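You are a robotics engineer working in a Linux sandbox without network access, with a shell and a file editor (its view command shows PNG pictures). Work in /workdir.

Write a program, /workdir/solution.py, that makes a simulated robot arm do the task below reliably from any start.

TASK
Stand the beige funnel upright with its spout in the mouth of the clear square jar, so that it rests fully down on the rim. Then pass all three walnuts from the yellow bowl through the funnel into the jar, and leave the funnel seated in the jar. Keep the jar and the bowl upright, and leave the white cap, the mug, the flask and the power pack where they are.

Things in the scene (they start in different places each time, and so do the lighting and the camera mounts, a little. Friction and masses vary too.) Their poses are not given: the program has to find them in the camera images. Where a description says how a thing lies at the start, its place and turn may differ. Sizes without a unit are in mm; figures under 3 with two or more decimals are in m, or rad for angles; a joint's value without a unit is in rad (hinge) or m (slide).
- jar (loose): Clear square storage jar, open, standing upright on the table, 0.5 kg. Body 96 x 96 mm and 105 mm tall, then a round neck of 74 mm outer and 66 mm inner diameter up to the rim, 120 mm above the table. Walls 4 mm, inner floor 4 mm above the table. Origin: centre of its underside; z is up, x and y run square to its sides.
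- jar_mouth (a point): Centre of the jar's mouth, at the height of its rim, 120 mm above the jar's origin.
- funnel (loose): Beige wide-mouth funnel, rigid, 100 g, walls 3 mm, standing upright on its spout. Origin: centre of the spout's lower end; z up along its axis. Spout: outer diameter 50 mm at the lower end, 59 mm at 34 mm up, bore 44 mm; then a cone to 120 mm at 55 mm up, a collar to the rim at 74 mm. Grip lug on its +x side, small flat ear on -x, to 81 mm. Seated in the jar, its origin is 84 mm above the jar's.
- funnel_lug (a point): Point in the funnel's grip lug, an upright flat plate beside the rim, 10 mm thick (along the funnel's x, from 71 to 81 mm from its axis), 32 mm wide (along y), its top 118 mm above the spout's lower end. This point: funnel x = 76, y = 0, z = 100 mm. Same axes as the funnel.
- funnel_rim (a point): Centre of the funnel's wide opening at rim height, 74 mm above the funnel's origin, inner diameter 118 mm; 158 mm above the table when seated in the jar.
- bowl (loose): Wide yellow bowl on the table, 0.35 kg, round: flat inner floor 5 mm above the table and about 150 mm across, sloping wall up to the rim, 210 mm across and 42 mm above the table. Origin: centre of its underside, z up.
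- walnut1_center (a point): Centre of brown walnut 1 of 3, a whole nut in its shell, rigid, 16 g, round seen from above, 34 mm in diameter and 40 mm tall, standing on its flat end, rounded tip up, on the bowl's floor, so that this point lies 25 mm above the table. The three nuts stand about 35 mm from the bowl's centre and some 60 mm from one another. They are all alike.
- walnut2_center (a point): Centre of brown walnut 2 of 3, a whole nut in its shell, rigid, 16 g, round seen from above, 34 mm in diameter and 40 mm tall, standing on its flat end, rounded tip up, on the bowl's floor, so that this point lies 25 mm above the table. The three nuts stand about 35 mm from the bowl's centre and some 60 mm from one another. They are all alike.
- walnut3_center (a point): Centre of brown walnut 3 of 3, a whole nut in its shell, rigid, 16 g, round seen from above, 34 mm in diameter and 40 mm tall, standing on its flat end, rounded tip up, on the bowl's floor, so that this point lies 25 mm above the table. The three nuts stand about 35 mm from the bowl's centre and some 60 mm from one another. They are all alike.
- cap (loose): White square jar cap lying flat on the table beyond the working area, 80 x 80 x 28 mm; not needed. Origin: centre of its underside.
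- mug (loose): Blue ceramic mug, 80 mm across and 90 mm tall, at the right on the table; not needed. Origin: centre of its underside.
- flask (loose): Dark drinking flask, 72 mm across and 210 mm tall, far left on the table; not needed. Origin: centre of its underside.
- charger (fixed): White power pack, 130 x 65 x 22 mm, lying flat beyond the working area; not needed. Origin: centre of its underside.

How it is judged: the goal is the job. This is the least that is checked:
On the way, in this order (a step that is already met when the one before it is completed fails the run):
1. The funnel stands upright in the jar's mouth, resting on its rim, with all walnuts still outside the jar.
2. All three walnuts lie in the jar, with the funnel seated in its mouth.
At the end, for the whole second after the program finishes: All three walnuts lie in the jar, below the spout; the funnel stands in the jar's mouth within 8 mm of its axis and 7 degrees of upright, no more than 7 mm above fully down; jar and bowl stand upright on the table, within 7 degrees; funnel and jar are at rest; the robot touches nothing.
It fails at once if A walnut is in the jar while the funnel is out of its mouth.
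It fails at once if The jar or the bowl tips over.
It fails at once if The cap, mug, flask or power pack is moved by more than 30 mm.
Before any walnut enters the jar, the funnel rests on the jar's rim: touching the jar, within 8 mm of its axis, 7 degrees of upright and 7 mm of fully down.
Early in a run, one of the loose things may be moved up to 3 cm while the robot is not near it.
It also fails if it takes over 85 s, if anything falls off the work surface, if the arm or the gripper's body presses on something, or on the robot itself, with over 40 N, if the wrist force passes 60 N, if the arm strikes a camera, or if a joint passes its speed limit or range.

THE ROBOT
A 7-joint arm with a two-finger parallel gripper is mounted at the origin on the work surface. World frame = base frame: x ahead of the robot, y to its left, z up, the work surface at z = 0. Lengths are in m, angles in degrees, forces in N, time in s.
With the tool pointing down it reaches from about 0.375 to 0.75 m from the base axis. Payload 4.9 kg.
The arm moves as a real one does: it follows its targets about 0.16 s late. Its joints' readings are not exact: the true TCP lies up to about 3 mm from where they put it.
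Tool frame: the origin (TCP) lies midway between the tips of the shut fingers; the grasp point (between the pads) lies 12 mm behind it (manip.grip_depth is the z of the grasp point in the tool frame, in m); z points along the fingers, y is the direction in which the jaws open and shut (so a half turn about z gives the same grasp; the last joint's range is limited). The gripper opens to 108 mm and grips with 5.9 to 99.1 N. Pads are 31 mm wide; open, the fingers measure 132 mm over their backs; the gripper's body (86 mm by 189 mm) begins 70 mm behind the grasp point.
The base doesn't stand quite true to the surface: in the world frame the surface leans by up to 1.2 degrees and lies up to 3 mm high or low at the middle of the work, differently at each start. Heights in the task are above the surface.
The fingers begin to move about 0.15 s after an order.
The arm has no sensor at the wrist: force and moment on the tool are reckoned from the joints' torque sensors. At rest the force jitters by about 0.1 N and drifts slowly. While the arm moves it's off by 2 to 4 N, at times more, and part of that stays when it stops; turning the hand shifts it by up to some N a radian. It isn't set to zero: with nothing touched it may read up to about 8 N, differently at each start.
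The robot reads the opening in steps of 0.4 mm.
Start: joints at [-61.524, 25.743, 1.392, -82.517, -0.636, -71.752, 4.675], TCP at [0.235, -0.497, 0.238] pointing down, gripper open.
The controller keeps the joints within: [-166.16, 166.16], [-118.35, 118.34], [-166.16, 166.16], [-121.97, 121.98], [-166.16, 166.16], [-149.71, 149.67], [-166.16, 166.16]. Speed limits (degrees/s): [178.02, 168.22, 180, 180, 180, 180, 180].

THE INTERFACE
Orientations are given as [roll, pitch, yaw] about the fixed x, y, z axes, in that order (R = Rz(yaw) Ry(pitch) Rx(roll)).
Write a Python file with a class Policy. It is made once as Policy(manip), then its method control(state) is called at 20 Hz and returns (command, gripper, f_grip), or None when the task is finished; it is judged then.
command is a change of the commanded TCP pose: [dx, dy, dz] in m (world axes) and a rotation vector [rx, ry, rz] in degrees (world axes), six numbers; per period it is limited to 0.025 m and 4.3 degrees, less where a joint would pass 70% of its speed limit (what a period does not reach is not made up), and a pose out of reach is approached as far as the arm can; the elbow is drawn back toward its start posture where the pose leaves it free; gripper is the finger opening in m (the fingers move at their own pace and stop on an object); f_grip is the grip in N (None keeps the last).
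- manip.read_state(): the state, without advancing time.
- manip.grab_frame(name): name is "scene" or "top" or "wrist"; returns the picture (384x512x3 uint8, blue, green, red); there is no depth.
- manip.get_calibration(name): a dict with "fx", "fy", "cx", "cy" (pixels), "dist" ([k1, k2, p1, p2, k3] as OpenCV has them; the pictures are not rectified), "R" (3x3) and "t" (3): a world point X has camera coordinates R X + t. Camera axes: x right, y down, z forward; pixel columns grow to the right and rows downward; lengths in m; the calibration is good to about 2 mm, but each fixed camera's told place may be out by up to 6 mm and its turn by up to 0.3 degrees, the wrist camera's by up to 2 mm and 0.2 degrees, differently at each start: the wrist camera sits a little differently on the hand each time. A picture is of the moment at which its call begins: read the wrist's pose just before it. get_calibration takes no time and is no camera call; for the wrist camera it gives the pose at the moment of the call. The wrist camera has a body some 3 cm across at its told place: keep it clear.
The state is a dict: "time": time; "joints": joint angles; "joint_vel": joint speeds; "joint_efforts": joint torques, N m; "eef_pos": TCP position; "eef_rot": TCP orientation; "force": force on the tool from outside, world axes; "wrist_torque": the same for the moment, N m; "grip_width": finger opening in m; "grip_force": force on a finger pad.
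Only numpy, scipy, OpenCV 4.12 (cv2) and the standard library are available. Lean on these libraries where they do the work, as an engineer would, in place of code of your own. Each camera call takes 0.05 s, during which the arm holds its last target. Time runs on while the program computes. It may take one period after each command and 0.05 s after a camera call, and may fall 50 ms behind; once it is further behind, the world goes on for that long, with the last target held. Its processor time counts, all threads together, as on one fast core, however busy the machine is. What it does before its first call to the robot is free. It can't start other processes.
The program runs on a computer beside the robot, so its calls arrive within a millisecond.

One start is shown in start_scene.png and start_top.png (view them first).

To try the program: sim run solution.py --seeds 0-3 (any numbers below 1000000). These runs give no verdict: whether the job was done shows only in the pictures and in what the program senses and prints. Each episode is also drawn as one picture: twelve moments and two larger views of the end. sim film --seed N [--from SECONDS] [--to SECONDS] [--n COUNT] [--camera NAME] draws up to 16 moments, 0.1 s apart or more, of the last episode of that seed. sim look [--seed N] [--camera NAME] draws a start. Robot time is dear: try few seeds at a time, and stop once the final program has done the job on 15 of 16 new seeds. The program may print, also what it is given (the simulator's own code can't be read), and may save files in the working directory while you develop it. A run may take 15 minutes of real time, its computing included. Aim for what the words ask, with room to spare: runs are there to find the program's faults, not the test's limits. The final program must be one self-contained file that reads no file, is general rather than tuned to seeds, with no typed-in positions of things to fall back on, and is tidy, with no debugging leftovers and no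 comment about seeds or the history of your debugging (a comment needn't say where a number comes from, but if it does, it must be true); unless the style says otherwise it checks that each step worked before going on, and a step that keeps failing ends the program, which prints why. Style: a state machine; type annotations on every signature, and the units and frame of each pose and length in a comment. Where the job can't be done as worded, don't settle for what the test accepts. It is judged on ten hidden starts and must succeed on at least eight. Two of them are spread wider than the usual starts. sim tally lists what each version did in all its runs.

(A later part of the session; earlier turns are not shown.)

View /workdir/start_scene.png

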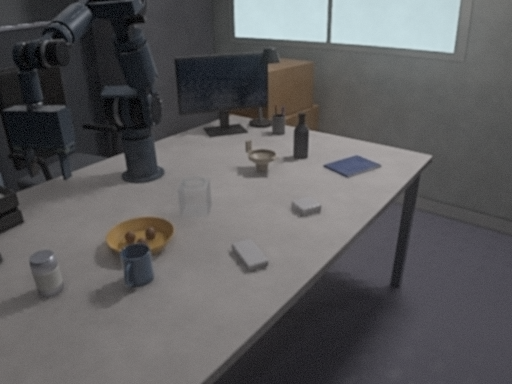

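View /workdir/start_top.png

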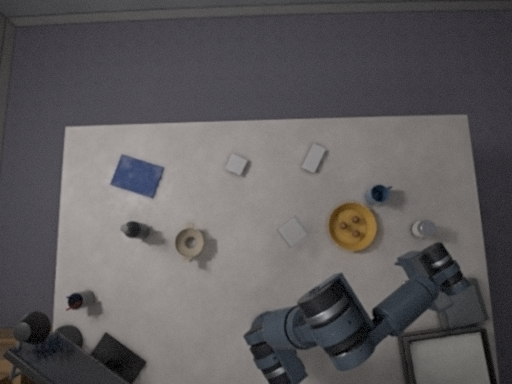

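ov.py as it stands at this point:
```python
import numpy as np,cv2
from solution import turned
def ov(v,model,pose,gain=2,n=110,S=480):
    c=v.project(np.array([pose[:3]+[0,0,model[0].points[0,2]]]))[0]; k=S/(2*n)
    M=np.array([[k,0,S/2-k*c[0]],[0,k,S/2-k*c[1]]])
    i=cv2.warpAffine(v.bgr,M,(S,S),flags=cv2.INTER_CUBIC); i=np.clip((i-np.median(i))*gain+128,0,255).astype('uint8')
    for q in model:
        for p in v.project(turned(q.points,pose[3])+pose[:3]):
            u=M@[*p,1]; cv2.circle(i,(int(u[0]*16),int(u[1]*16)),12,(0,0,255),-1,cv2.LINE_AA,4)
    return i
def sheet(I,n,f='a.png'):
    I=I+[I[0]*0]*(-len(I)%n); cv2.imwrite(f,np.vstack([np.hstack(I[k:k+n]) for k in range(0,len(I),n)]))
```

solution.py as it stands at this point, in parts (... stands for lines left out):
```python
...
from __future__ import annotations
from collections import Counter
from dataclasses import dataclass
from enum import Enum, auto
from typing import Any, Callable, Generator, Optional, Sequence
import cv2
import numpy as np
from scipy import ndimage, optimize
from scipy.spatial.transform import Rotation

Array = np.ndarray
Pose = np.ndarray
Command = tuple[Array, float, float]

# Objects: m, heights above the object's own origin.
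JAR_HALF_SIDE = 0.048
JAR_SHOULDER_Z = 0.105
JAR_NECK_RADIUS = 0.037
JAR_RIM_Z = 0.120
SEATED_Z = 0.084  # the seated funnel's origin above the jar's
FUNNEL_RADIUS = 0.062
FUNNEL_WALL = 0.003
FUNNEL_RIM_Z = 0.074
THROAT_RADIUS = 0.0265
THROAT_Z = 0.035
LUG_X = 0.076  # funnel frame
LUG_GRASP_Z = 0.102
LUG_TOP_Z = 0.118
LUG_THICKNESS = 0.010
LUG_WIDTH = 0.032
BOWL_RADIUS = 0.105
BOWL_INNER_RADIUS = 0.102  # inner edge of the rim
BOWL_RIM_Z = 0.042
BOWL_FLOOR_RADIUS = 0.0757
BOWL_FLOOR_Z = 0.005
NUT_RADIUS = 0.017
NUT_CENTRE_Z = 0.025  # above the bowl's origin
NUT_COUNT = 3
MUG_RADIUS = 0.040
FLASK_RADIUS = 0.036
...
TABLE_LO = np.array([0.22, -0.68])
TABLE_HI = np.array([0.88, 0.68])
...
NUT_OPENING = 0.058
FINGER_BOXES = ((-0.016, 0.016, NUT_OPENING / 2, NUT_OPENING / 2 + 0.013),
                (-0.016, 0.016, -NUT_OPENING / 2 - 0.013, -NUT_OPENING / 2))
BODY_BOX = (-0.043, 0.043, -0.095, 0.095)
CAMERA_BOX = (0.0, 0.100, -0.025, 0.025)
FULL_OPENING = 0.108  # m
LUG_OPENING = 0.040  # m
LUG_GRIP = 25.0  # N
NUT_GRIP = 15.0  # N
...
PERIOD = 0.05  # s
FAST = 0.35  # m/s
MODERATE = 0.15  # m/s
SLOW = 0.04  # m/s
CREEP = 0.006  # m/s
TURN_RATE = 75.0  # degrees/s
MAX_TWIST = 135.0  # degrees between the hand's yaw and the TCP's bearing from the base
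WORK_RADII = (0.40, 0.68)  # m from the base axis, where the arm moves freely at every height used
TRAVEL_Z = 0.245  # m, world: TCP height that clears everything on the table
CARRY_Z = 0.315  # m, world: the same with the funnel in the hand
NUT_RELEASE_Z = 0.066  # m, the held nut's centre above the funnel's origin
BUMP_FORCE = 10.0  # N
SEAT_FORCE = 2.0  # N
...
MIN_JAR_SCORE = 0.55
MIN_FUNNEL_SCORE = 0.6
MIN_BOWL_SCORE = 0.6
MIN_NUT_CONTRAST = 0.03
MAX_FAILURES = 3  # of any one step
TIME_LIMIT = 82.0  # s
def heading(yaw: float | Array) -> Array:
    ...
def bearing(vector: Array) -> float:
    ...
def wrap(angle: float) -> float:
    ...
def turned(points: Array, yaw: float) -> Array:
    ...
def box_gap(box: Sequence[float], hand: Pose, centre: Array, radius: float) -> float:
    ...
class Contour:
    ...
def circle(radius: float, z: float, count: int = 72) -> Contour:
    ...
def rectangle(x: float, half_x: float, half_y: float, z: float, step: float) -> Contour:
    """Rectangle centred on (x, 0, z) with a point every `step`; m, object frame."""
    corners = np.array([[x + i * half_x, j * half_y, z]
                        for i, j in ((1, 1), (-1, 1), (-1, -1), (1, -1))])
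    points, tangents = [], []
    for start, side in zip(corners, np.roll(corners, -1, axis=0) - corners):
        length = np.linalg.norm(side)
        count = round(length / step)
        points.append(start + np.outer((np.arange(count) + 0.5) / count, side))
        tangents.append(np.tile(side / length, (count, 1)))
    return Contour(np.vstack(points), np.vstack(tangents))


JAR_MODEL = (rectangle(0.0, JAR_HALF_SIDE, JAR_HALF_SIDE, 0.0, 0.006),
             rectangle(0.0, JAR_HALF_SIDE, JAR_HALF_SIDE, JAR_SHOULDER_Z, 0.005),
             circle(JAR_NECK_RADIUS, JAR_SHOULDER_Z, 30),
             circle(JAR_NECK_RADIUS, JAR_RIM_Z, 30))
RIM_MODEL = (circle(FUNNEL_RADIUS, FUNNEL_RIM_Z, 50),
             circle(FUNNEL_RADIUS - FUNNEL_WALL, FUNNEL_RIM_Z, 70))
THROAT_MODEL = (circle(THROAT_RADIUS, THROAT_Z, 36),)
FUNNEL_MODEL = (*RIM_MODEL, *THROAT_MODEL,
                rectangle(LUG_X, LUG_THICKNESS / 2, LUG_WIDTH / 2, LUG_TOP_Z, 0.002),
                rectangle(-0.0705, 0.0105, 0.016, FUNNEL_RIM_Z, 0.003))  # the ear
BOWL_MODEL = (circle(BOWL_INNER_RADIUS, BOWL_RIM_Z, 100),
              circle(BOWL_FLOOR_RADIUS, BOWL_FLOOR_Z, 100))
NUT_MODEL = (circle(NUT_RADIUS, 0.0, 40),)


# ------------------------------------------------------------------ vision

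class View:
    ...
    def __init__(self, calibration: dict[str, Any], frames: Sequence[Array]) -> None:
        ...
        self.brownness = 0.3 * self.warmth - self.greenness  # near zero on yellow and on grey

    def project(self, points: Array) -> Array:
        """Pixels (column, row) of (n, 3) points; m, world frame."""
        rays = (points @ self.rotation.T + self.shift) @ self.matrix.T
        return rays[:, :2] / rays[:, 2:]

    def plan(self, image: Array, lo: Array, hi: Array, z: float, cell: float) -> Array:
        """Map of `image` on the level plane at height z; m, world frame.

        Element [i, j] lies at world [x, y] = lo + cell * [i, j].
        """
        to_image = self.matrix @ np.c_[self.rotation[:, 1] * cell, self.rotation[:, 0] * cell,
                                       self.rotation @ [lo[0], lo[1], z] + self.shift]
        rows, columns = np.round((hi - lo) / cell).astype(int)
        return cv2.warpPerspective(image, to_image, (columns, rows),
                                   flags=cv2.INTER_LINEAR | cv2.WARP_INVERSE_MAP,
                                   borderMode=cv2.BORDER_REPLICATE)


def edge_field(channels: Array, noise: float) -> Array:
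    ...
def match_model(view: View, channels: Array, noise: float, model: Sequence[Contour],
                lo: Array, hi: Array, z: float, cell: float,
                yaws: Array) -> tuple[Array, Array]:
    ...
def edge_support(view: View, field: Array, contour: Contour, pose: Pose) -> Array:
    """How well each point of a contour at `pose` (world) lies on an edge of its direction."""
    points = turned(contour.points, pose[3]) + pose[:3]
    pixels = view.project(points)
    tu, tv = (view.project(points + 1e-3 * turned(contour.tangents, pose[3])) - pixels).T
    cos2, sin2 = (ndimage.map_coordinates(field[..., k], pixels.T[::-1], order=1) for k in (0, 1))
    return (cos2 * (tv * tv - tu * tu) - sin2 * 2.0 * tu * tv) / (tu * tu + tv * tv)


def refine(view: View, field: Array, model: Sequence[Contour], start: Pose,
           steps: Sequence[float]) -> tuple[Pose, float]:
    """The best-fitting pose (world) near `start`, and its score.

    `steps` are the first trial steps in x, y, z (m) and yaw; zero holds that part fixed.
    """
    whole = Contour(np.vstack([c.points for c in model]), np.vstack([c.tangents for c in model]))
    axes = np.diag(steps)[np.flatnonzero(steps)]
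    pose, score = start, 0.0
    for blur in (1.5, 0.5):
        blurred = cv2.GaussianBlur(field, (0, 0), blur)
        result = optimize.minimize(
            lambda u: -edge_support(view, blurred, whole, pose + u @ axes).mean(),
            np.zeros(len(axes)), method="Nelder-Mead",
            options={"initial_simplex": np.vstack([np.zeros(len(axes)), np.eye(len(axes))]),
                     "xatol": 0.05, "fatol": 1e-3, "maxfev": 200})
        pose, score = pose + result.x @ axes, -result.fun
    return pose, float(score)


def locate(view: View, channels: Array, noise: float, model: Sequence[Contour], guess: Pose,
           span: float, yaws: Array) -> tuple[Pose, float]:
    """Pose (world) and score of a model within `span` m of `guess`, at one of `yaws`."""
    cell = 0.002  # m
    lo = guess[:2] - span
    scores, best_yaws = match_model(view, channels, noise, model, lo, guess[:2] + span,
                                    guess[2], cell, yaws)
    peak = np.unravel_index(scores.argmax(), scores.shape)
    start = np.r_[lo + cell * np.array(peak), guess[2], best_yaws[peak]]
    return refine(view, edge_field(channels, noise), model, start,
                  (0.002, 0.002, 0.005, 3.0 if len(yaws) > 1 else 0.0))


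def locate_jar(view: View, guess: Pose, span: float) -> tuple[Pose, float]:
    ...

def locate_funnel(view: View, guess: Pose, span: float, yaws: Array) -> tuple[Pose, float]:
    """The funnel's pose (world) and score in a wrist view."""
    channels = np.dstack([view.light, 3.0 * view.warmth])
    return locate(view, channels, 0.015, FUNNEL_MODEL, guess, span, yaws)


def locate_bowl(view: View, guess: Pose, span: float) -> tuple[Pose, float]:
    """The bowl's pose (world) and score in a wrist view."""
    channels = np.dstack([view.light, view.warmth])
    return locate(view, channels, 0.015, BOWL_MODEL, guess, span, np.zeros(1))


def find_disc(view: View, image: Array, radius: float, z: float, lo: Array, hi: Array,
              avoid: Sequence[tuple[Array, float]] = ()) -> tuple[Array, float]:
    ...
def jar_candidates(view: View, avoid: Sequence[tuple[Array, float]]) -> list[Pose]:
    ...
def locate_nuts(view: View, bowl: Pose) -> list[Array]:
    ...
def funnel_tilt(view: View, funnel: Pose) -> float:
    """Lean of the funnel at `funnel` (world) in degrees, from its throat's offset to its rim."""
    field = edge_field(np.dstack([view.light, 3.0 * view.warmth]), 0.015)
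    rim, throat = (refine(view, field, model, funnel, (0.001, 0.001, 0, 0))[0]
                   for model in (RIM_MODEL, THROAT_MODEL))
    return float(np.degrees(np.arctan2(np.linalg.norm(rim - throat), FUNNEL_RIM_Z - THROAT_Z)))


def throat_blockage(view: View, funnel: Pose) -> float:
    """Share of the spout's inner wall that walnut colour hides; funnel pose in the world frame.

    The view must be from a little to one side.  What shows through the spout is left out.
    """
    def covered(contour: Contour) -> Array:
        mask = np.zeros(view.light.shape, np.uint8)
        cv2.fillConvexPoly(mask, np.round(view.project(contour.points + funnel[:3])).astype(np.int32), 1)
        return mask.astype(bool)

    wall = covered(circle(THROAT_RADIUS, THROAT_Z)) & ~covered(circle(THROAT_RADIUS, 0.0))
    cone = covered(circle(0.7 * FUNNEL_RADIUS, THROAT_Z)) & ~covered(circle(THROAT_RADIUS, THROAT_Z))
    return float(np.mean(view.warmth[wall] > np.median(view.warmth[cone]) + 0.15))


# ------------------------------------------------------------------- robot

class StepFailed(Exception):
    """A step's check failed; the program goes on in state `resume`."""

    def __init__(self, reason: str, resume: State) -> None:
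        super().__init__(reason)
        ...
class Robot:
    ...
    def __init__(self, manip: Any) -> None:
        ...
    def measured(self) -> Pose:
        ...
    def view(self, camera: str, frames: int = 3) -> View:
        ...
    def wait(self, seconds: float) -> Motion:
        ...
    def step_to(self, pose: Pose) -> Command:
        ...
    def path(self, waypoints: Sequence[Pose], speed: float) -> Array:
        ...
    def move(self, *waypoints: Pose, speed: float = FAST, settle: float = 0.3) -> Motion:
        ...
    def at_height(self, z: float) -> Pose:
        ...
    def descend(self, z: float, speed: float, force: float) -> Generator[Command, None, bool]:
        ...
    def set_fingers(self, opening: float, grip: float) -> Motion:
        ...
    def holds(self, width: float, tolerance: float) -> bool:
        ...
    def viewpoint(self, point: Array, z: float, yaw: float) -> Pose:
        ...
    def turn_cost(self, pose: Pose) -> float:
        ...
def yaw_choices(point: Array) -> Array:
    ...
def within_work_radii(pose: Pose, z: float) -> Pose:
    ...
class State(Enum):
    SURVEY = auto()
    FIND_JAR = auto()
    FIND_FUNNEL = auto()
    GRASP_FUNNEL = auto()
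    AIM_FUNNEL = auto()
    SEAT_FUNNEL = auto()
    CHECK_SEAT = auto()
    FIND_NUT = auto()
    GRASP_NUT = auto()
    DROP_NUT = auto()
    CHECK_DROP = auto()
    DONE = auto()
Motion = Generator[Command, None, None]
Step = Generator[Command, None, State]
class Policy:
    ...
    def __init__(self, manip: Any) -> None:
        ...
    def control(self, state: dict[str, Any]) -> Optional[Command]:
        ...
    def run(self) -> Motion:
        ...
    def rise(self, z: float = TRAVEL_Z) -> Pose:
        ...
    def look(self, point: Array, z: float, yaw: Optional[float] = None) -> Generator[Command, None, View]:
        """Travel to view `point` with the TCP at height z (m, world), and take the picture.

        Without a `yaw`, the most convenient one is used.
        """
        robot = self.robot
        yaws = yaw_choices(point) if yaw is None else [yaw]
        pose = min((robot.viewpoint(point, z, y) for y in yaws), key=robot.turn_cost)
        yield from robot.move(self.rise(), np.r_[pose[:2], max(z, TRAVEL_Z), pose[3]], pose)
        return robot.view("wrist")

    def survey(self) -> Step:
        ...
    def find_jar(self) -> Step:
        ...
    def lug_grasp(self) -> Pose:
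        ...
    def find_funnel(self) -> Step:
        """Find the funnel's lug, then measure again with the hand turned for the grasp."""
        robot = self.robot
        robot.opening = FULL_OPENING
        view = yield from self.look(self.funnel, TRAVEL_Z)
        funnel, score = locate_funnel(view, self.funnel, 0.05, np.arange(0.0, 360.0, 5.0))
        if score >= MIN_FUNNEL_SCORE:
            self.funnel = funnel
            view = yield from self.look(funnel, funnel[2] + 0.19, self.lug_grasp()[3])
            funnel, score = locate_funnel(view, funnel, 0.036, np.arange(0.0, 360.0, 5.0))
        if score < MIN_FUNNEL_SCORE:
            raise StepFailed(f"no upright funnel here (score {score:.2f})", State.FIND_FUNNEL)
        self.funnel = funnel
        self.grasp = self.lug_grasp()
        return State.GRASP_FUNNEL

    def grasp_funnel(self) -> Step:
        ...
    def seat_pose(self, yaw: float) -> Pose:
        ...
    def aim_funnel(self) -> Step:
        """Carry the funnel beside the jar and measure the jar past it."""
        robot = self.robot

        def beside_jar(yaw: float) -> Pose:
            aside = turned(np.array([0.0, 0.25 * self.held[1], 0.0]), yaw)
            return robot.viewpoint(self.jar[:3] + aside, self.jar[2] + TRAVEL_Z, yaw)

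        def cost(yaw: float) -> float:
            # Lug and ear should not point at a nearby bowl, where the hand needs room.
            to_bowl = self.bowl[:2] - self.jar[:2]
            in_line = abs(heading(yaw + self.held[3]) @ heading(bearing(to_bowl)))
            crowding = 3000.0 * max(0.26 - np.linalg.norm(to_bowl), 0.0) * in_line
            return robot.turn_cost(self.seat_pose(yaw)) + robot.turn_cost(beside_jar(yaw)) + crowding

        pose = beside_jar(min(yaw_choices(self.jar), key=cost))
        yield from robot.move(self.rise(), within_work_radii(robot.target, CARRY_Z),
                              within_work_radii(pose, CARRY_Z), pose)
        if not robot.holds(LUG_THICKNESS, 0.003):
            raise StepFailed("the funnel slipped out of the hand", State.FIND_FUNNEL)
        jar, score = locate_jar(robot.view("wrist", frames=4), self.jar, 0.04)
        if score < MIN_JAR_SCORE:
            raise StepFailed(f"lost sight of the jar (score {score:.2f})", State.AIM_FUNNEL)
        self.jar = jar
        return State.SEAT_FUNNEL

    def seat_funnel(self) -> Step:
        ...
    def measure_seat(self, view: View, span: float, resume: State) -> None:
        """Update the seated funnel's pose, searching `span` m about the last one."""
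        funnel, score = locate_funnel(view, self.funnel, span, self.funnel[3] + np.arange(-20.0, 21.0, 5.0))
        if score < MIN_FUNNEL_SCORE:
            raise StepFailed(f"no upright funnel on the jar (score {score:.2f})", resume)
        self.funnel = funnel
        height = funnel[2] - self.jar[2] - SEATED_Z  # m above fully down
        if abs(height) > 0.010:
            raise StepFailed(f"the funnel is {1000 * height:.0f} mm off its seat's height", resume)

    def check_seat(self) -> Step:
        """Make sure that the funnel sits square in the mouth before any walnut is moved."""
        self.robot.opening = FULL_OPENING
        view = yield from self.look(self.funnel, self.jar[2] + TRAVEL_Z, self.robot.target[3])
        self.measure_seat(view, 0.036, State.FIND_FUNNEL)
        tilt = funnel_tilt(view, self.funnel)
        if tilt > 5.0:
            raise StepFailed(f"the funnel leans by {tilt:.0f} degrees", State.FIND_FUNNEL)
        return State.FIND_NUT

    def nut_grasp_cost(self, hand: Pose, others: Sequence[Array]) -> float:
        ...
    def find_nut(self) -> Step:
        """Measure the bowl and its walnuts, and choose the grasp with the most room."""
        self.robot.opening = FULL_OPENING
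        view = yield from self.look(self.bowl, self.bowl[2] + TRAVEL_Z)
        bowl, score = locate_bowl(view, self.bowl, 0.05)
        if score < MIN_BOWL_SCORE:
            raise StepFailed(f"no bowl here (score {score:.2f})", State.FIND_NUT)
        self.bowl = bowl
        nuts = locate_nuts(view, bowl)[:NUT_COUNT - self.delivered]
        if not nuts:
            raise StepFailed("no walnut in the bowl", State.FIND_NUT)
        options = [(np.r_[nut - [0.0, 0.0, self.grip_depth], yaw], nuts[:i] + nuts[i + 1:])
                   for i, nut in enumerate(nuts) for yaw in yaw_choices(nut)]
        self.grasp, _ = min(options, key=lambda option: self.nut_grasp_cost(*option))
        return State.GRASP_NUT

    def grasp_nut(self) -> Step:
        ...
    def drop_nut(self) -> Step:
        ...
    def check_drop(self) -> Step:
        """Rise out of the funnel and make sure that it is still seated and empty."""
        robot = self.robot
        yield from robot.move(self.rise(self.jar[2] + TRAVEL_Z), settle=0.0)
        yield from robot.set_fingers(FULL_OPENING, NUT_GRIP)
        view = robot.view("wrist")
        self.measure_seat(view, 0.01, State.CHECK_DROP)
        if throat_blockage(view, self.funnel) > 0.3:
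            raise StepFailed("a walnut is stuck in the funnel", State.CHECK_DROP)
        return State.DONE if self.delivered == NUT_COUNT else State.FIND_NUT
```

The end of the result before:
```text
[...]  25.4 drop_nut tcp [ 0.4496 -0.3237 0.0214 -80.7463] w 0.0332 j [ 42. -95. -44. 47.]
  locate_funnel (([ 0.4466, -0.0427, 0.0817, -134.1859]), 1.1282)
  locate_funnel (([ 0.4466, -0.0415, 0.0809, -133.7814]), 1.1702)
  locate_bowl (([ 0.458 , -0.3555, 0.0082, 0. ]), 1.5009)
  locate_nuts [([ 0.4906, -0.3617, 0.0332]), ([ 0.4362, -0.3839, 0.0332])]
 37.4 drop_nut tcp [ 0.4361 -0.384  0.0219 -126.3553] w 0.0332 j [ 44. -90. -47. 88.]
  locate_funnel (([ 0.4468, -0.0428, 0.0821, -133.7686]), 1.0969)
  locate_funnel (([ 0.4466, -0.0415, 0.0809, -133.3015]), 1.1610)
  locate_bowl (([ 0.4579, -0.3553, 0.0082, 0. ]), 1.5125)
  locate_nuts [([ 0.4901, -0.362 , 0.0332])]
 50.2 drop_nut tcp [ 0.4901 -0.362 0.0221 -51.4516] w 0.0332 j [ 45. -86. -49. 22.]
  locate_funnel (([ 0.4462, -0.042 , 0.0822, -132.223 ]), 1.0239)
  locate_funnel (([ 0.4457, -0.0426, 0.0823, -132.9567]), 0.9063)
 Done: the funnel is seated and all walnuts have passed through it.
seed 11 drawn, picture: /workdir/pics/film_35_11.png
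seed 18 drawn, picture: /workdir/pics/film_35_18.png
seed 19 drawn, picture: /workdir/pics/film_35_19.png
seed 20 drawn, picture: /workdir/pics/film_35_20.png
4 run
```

```bash
cd /workdir; cat > t6.py <<'E'
from solution import *
from ov import *
import pickle,glob,sys
I=[]
for a in sys.argv[1:]:
    k,i=a.split(':'); L=pickle.load(open(f'd/run_{k}.pkl','rb'))
    C=[c for c in L['calls'] if c[0] in('locate_jar','locate_funnel','locate_bowl')]; c=C[int(i)]
    v=View(*c[1]); m={'j':JAR_MODEL,'f':FUNNEL_MODEL,'b':BOWL_MODEL}[c[0][7]]
    I.append(ov(v,m,c[3][0],gain=4 if c[0][7]=='j' else 2,n=70 if c[0][7]=='j' else 105,S=560))
sheet(I,3)
E
python3 t6.py 35076:0 35076:3 35076:4 11716:1 11716:2 11716:-1
```

View /workdir/a.png

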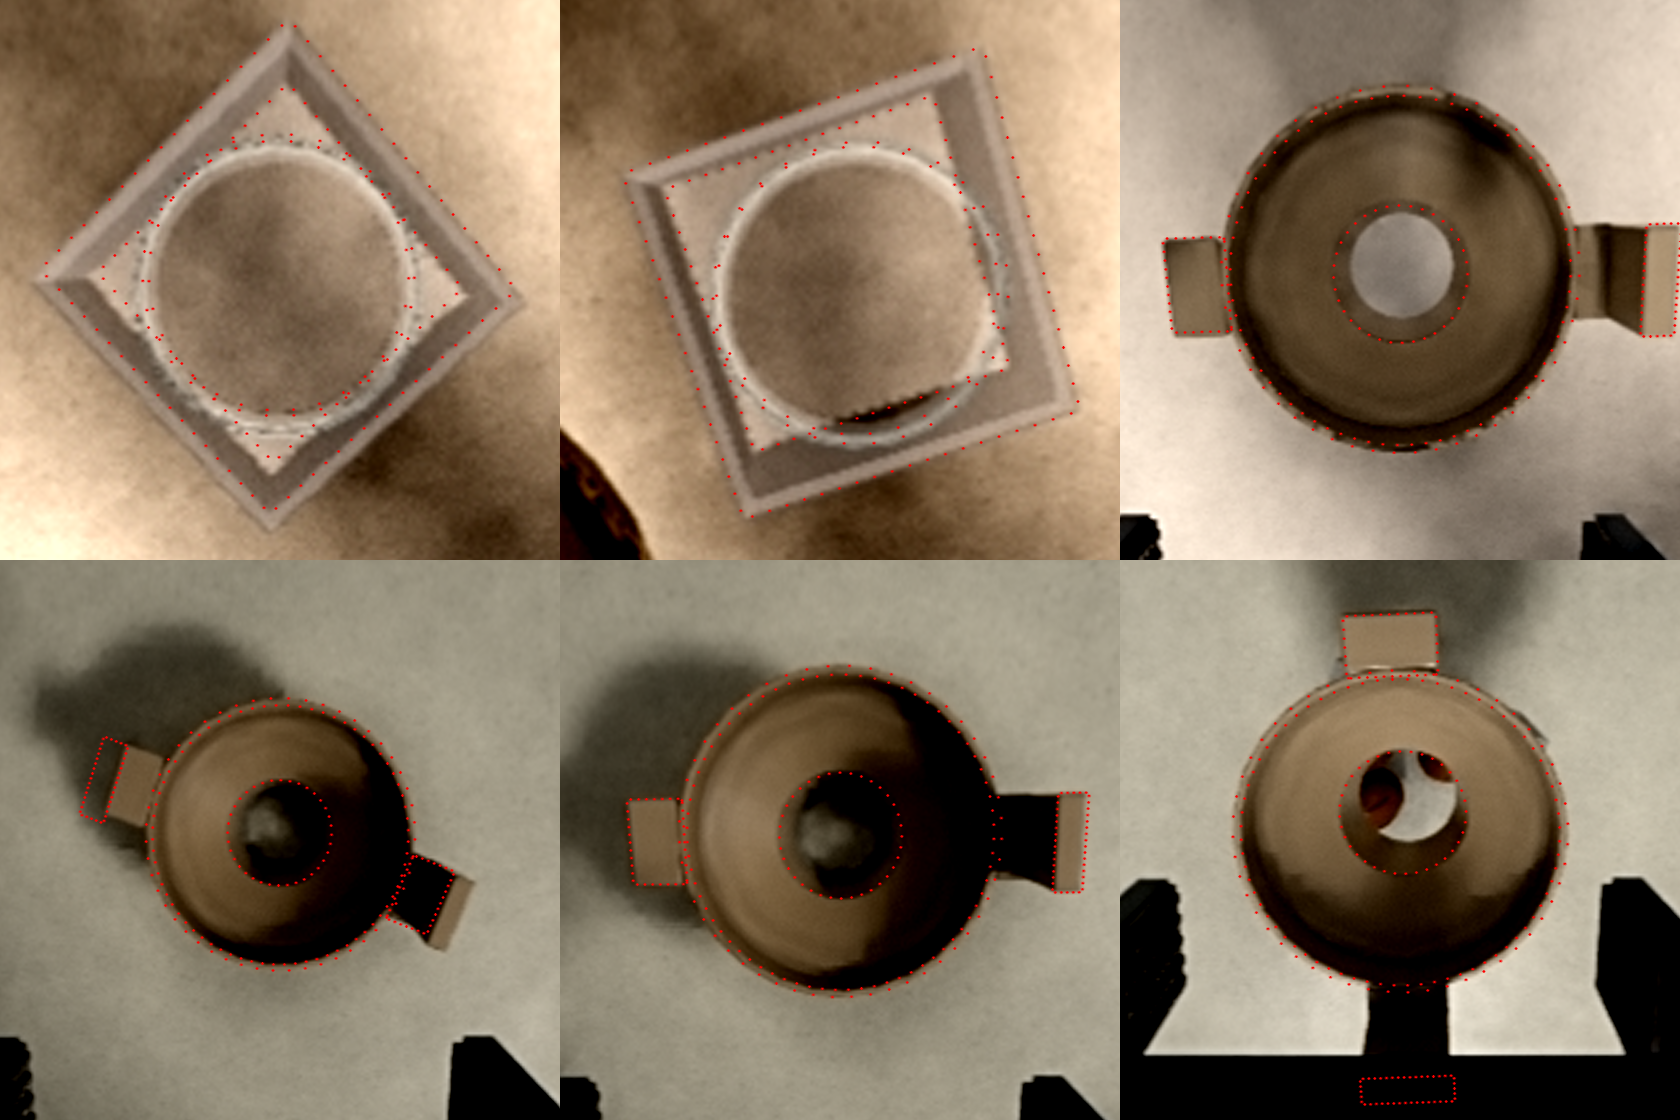

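```bash
cd /workdir; cp solution.py v1.py; python3 - <<'E'
s=open('solution.py').read()
a=s.index("JAR_MODEL = ("); b=s.index("BOWL_MODEL = (")
s=s[:a]+'''JAR_MODEL = (rectangle(0.0, JAR_HALF_SIDE, JAR_HALF_SIDE, 0.0, 0.005),
             rectangle(0.0, JAR_HALF_SIDE, JAR_HALF_SIDE, JAR_SHOULDER_Z, 0.005),
             circle(JAR_NECK_RADIUS, JAR_SHOULDER_Z, 30),
             circle(JAR_NECK_RADIUS, JAR_RIM_Z, 30))
JAR_INNER_MODEL = (
    rectangle(0.0, JAR_HALF_SIDE - JAR_WALL, JAR_HALF_SIDE - JAR_WALL, JAR_SHOULDER_Z, 0.008),
    circle(JAR_NECK_RADIUS - JAR_WALL, JAR_SHOULDER_Z, 20))
RIM_MODEL = (circle(FUNNEL_RADIUS, FUNNEL_RIM_Z, 50),
             circle(FUNNEL_RADIUS - FUNNEL_WALL, FUNNEL_RIM_Z, 70))
THROAT_MODEL = (circle(THROAT_RADIUS, THROAT_Z, 36),)
LUG_TOP = rectangle(LUG_X, LUG_THICKNESS / 2, LUG_WIDTH / 2, LUG_TOP_Z, 0.002)
EAR_TOP = rectangle(-0.0705, 0.0105, 0.016, FUNNEL_RIM_Z, 0.003)
FUNNEL_MODEL = (*RIM_MODEL, *THROAT_MODEL, LUG_TOP, EAR_TOP)
'''+s[b:]
s=s.replace("JAR_SHOULDER_Z = 0.105","JAR_WALL = 0.004\nJAR_SHOULDER_Z = 0.105")
s=s.replace('''    def plan(self, image''','''    def sample(self, image: Array, points: Array) -> Array:
        """Values of a one-channel `image` at (n, 3) points; m, world frame."""
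        return ndimage.map_coordinates(image, self.project(points).T[::-1], order=1)

    def plan(self, image''')
s=s.replace('''    points = turned(contour.points, pose[3]) + pose[:3]
    pixels = view.project(points)
    tu, tv = (view.project(points + 1e-3 * turned(contour.tangents, pose[3])) - pixels).T
    cos2, sin2 = (ndimage.map_coordinates(field[..., k], pixels.T[::-1], order=1) for k in (0, 1))
''','''    points = turned(contour.points, pose[3]) + pose[:3]
    ahead = points + 1e-3 * turned(contour.tangents, pose[3])
    tu, tv = (view.project(ahead) - view.project(points)).T
    cos2, sin2 = view.sample(field[..., 0], points), view.sample(field[..., 1], points)
''')
s=s.replace('''steps: Sequence[float]) -> tuple[Pose, float]:''','''steps: Sequence[float], blurs: Sequence[float] = (1.5, 0.5)) -> tuple[Pose, float]:''').replace("for blur in (1.5, 0.5):","for blur in blurs:")
s=s.replace('''zero holds that part fixed.
''','''zero holds that part fixed.
    There is one pass for each of `blurs` (pixels).
''')
a=s.index("    return refine(view, edge_field(channels, noise), model, start,"); b=s.index("def locate_bowl")
s=s[:a]+'''    field = edge_field(channels, noise)
    steps = (0.002, 0.002, 0.004, 3.0 if len(yaws) > 1 else 0.0)
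    pose, score = refine(view, field, model, start, steps)
    # The two faces of a wall give rival fits at different heights: try above and below.
    rivals = [refine(view, field, model, np.r_[pose[:2], guess[2] + dz, pose[3]], steps, (0.5,))
              for dz in (-0.007, 0.007)]
    return max([(pose, score), *rivals], key=lambda fit: fit[1])


def locate_jar(view: View, guess: Array, span: float) -> tuple[Pose, float]:
    """The jar's pose (world) and score in a wrist view, within `span` of `guess` [x, y]; m."""
    return locate(view, np.dstack([view.light, view.greenness]), 0.005,
                  JAR_MODEL + JAR_INNER_MODEL, np.r_[guess[:2], 0.0, 0.0], span,
                  np.arange(0.0, 90.0, 4.0))


def locate_funnel(view: View, guess: Pose, span: float, yaws: Array) -> tuple[Pose, float]:
    """The funnel's pose (world) and score in a wrist view: first its axis, then its lug."""
    channels = np.dstack([view.light, 3.0 * view.warmth])
    axis, _ = locate(view, channels, 0.015, RIM_MODEL + THROAT_MODEL, guess, span, np.zeros(1))
    field = edge_field(channels, 0.015)
    soft = cv2.GaussianBlur(field, (0, 0), 1.0)
    beige = np.median(view.sample(view.warmth, CONE.points + axis[:3]))

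    def fit(yaw: float) -> float:
        pose = np.r_[axis[:3], yaw]
        edges = sum(edge_support(view, soft, top, pose).mean() for top in (LUG_TOP, EAR_TOP))
        colour = view.sample(view.warmth, turned(LUG_MIDLINE, yaw) + axis[:3])
        return edges - np.minimum(np.abs(colour - beige) / 0.15, 1.0).mean()

    return refine(view, field, FUNNEL_MODEL, np.r_[axis[:3], max(yaws, key=fit)],
                  (0.001, 0.001, 0.002, 1.5), (0.5,))


'''+s[b:]
s=s.replace("BOWL_MODEL = (","LUG_MIDLINE = np.linspace([LUG_X, -0.012, LUG_TOP_Z], [LUG_X, 0.012, LUG_TOP_Z], 7)\nCONE = circle(0.042, 0.047)  # half way up the inside of the funnel's cone\nBOWL_MODEL = (",1)
s=s.replace("np.arange(0.0, 360.0, 5.0))","np.arange(0.0, 360.0, 2.0))").replace("self.funnel[3] + np.arange(-20.0, 21.0, 5.0))","\n                                      self.funnel[3] + np.arange(-20.0, 21.0, 2.0))").replace("span, \n","span,\n")
s=s.replace("self.jar[2] + TRAVEL_Z","TRAVEL_Z").replace("self.bowl[2] + TRAVEL_Z","TRAVEL_Z").replace("self.rise(TRAVEL_Z)","self.rise()")
a=s.index("    def covered("); b=s.index("# ------------------------------------------------------------------- robot")
s=s[:a]+'''    def covered(z: float) -> Array:
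        outline = view.project(circle(THROAT_RADIUS, z).points + funnel[:3])
        return cv2.fillConvexPoly(np.zeros(view.light.shape, np.uint8),
                                  np.round(outline).astype(np.int32), 1) > 0

    beige = np.median(view.sample(view.warmth, CONE.points + funnel[:3]))
    return float(np.mean(view.warmth[covered(THROAT_Z) & ~covered(0.0)] > beige + 0.15))


'''+s[b:]
open('solution.py','w').write(s)
E
cat > t7.py <<'E'
from solution import *
import solution as S, pickle,glob,time
np.set_printoptions(precision=4,suppress=True,linewidth=200)
for f in sorted(glob.glob('d/run_*')):
    L=pickle.load(open(f,'rb')); print(f)
    for n,raw,a,r,t in L['calls'][:5]:
        v=View(*raw); a=list(a)
        if n=='locate_funnel': a[2]=np.arange(0,360,2.)
        t=time.time(); q=getattr(S,n)(v,*a); print('  ',n,r[0],'->',q[0],'%.2f t%.2f'%(q[1],time.time()-t))
    n,raw,a,r,t=L['calls'][0]; v=View(*raw)
    print('   no funnel/bowl there: %.2f %.2f'%(locate_funnel(v,a[0],.05,np.arange(0,360,2.))[1],locate_bowl(v,a[0],.05)[1]))
    n,raw,a,r,t=L['calls'][1]; print('   no jar there %.2f'%locate_jar(View(*raw),a[0],.05)[1])
    print('   blockage',[throat_blockage(View(*c[1]),*c[2]) for c in L['calls'] if c[0]=='throat_blockage'])
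F=sorted(glob.glob('d/s1*'))
d=pickle.load(open(F[0],'rb'));e=pickle.load(open(F[1],'rb'))
print('cap',locate_jar(View(*e['w2'][:2]),np.array([.736,.18]),.06),locate_jar(View(*d['w2'][:2]),np.array([.74,.16]),.06))
print('charger',locate_jar(View(*e['w0'][:2]),np.array([.74,-.2]),.06))
E
python3 t7.py
cat > reach_tail.py <<'E'

np.set_printoptions(precision=3,suppress=True,linewidth=200)
class Policy(Policy):
    def run(self):
        r=self.robot
        for p in [(.36,.03,.245,0),(.37,.03,.09,90),(.35,.03,.09,90),(.39,.03,.015,0),(.37,.03,.015,0),(.37,.03,.245,135),(.68,0,.315,0),(.72,0,.245,0),(.77,0,.19,0),(.78,0,.09,0),(.78,0,.245,0),(.68,0,.315,0)]:
            for q in r.path([np.array(p,float)],FAST): yield r.step_to(q)
            yield from r.wait(.4)
            print(p,r.measured(),r.state['eef_rot'],r.state['joints'].round())
E
cat solution.py reach_tail.py > cal.py; sim run cal.py --seeds 21
```

```text
d/run_11716.pkl
   locate_jar [ 0.447  -0.0426 -0.0003 23.7949] -> [ 0.447  -0.0427 -0.0005 23.8026] 1.33 t0.13
   locate_funnel [ 0.4566  0.3035 -0.0045 66.7128] -> [  0.456    0.3032  -0.0087 247.6198] 1.17 t0.09
   locate_funnel [  0.4571   0.3038  -0.0068 247.2832] -> [  0.4571   0.3038  -0.0069 247.2868] 1.13 t0.08
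   locate_jar [ 0.4473 -0.0425 -0.0002 23.8255] -> [ 0.4472 -0.0425 -0.0005 23.8095] 1.33 t0.11
   locate_funnel [   0.4461   -0.0422    0.081  -133.9221] -> [  0.4462  -0.0421   0.081  226.0716] 1.15 t0.08
   no funnel/bowl there: 0.33 0.33
   no jar there 0.43
   blockage [0.0, 0.0, 0.0]
d/run_25143.pkl
   locate_jar [ 0.4863 -0.284  -0.0044 57.248 ] -> [ 0.4864 -0.2838 -0.0043 57.1254] 1.20 t0.13
   locate_funnel [  0.356    0.3853  -0.0029 258.1878] -> [  0.356    0.3853  -0.0031 258.2267] 1.12 t0.08
   locate_funnel [  0.3577   0.3861  -0.0012 258.3473] -> [  0.3577   0.3861  -0.0011 258.3715] 1.13 t0.08
   locate_jar [ 0.4869 -0.2848 -0.0047 57.263 ] -> [ 0.4869 -0.2848 -0.0049 57.252 ] 1.27 t0.10
   locate_funnel [   0.4857   -0.2862    0.0763 -171.5912] -> [  0.4857  -0.2863   0.0765 188.4612] 1.23 t0.08
   no funnel/bowl there: 0.31 0.16
   no jar there 0.41
   blockage [0.0, 0.0, 0.0]
d/run_28614.pkl
   locate_jar [ 0.3723  0.2845  0.0054 37.5442] -> [ 0.3723  0.2846  0.0051 37.6244] 1.38 t0.13
   locate_funnel [  0.4846  -0.1524  -0.0028 351.3806] -> [  0.4846  -0.1524  -0.0028 351.2614] 1.13 t0.08
   locate_funnel [  0.4863  -0.1523  -0.0011 350.8689] -> [  0.4863  -0.1523  -0.001  350.8301] 1.20 t0.08
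   locate_jar [ 0.3736  0.2861  0.0055 37.7859] -> [ 0.3736  0.2861  0.0055 37.642 ] 1.38 t0.10
   locate_funnel [ 0.3735  0.2859  0.0871 52.8049] -> [ 0.3734  0.2859  0.0871 53.7627] 1.15 t0.08
   no funnel/bowl there: 0.30 0.28
   no jar there 0.45
   blockage [0.0, 0.0, 0.0]
d/run_35076.pkl
   locate_jar [ 0.4475  0.0692 -0.0171  7.4669] -> [ 0.4451  0.071  -0.0018  7.1857] 1.15 t0.14
   locate_funnel [  0.5214   0.3076  -0.0005 286.0371] -> [  0.5214   0.3076  -0.0007 286.0694] 1.22 t0.08
   locate_funnel [  0.5215   0.3077  -0.     285.5655] -> [  0.5216   0.3077  -0.0001 285.5415] 1.20 t0.08
   locate_jar [ 0.4451  0.0708 -0.002   7.1787] -> [ 0.4453  0.071  -0.003   7.4578] 1.18 t0.10
   locate_funnel [  0.4444   0.0707   0.0807 -99.7588] -> [  0.4444   0.0707   0.0809 260.2228] 1.20 t0.08
   no funnel/bowl there: 0.32 0.16
   no jar there 0.47
   blockage [0.0, 0.0, 0.0]
d/run_50146.pkl
   locate_jar [ 0.4852  0.0447 -0.0061 77.595 ] -> [ 0.4852  0.0446 -0.0061 77.4691] 1.32 t0.14
   locate_funnel [  0.6142   0.3161  -0.0081 169.9523] -> [  0.6142   0.3161  -0.0081 169.9585] 1.09 t0.09
   locate_funnel [  0.6156   0.3169  -0.0072 169.6812] -> [  0.6156   0.3168  -0.0071 169.6322] 1.15 t0.08
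   locate_jar [ 0.4862  0.0446 -0.0055 77.2597] -> [ 0.4861  0.0446 -0.006  77.2881] 1.35 t0.11
   locate_funnel [  0.4852   0.0449   0.0761 135.7691] -> [  0.4853   0.045    0.0762 135.8775] 1.20 t0.08
   no funnel/bowl there: 0.31 0.17
   no jar there 0.44
   blockage [0.0, 0.0, 0.002036659877800407]
d/run_53351.pkl
   locate_jar [ 0.5364 -0.3599  0.0011 63.4256] -> [ 0.5364 -0.3598 -0.0002 63.3512] 1.21 t0.13
   locate_funnel [  0.5537   0.2397  -0.0017 329.2369] -> [  0.5537   0.2396  -0.0019 329.2398] 1.11 t0.08
   locate_funnel [  0.5531   0.2394  -0.0013 329.0087] -> [  0.553    0.2394  -0.0013 329.0131] 1.13 t0.08
   locate_jar [ 0.5359 -0.3594  0.0012 63.2977] -> [ 0.5359 -0.3592  0.0003 63.164 ] 1.13 t0.10
   locate_funnel [   0.5368   -0.3593    0.0826 -103.5353] -> [  0.5367  -0.3593   0.0826 256.5836] 1.17 t0.08
   no funnel/bowl there: 0.64 0.18
   no jar there 0.45
   blockage [0.0, 0.0, 0.0]
cap (array([ 0.7249,  0.2057, -0.0219, 45.2441]), 0.3046117066792843) (array([ 0.739 ,  0.1635, -0.0285, 64.0855]), 0.3893235140511013)
charger (array([ 0.7234, -0.1947, -0.0078, 71.0681]), 0.2799456641161949)
seed 21: ran (19.7 s)
  peaks (forces smoothed over 0.04 s; joint_speed as a share of its limit): {'wrist_N': 3.59, 'joint_speed': 0.65}
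  printed:
    (0.36, 0.03, 0.245, 0) [ 0.36   0.029  0.245 -0.073] [179.99    0.013  -0.073] [  -1.    1.   13. -114.   -0.  -65.   12.]
    (0.37, 0.03, 0.09, 90) [ 0.37   0.03   0.09  89.967] [179.973  -0.002  89.967] [  17.   20.   -8. -122.    4.  -39.  -84.]
    (0.35, 0.03, 0.09, 90) [ 0.35   0.03   0.09  90.008] [179.984  -0.027  90.008] [  27.   22.  -19. -122.   11.  -38.  -90.]
    (0.39, 0.03, 0.015, 0) [0.39  0.03  0.015 0.014] [-179.992   -0.008    0.014] [  33.   42.  -34. -114.   39.  -37.  -27.]
    (0.37, 0.03, 0.015, 0) [0.37  0.03  0.015 0.007] [-179.994   -0.008    0.007] [  34.   41.  -34. -117.   40.  -35.  -28.]
    (0.37, 0.03, 0.245, 135) [  0.37    0.03    0.245 134.988] [-179.993    0.002  134.988] [  25.    8.  -16. -107.    2.  -65. -127.]
    (0.68, 0, 0.315, 0) [0.68  0.    0.316 0.049] [-179.996    0.004    0.049] [  7.  46. -10. -37.   7. -97.   0.]
    (0.72, 0, 0.245, 0) [ 0.72  -0.     0.246  0.003] [179.996  -0.067   0.003] [  4.  51.  -2. -37.   2. -92.   2.]
    (0.77, 0, 0.19, 0) [ 0.77  -0.     0.192 -0.004] [179.991  -0.122  -0.004] [  2.  60.   6. -25.  -5. -95.   4.]
    (0.78, 0, 0.09, 0) [ 0.78  -0.     0.09  -0.002] [-179.999    0.001   -0.002] [  1.  63.   7. -34.  -7. -83.   5.]
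    (0.78, 0, 0.245, 0) [ 0.779 -0.003  0.225 -0.138] [-179.895    0.283   -0.138] [  -4.   61.   45.  -15.  -40. -108.    8.]
    (0.68, 0, 0.315, 0) [ 0.679 -0.002  0.292 -0.036] [-179.917    0.477   -0.036] [ -9.  39.  28. -51. -17. -93.  12.]
seed 21 drawn, picture: /workdir/pics/film_36_21.png
1 run
```

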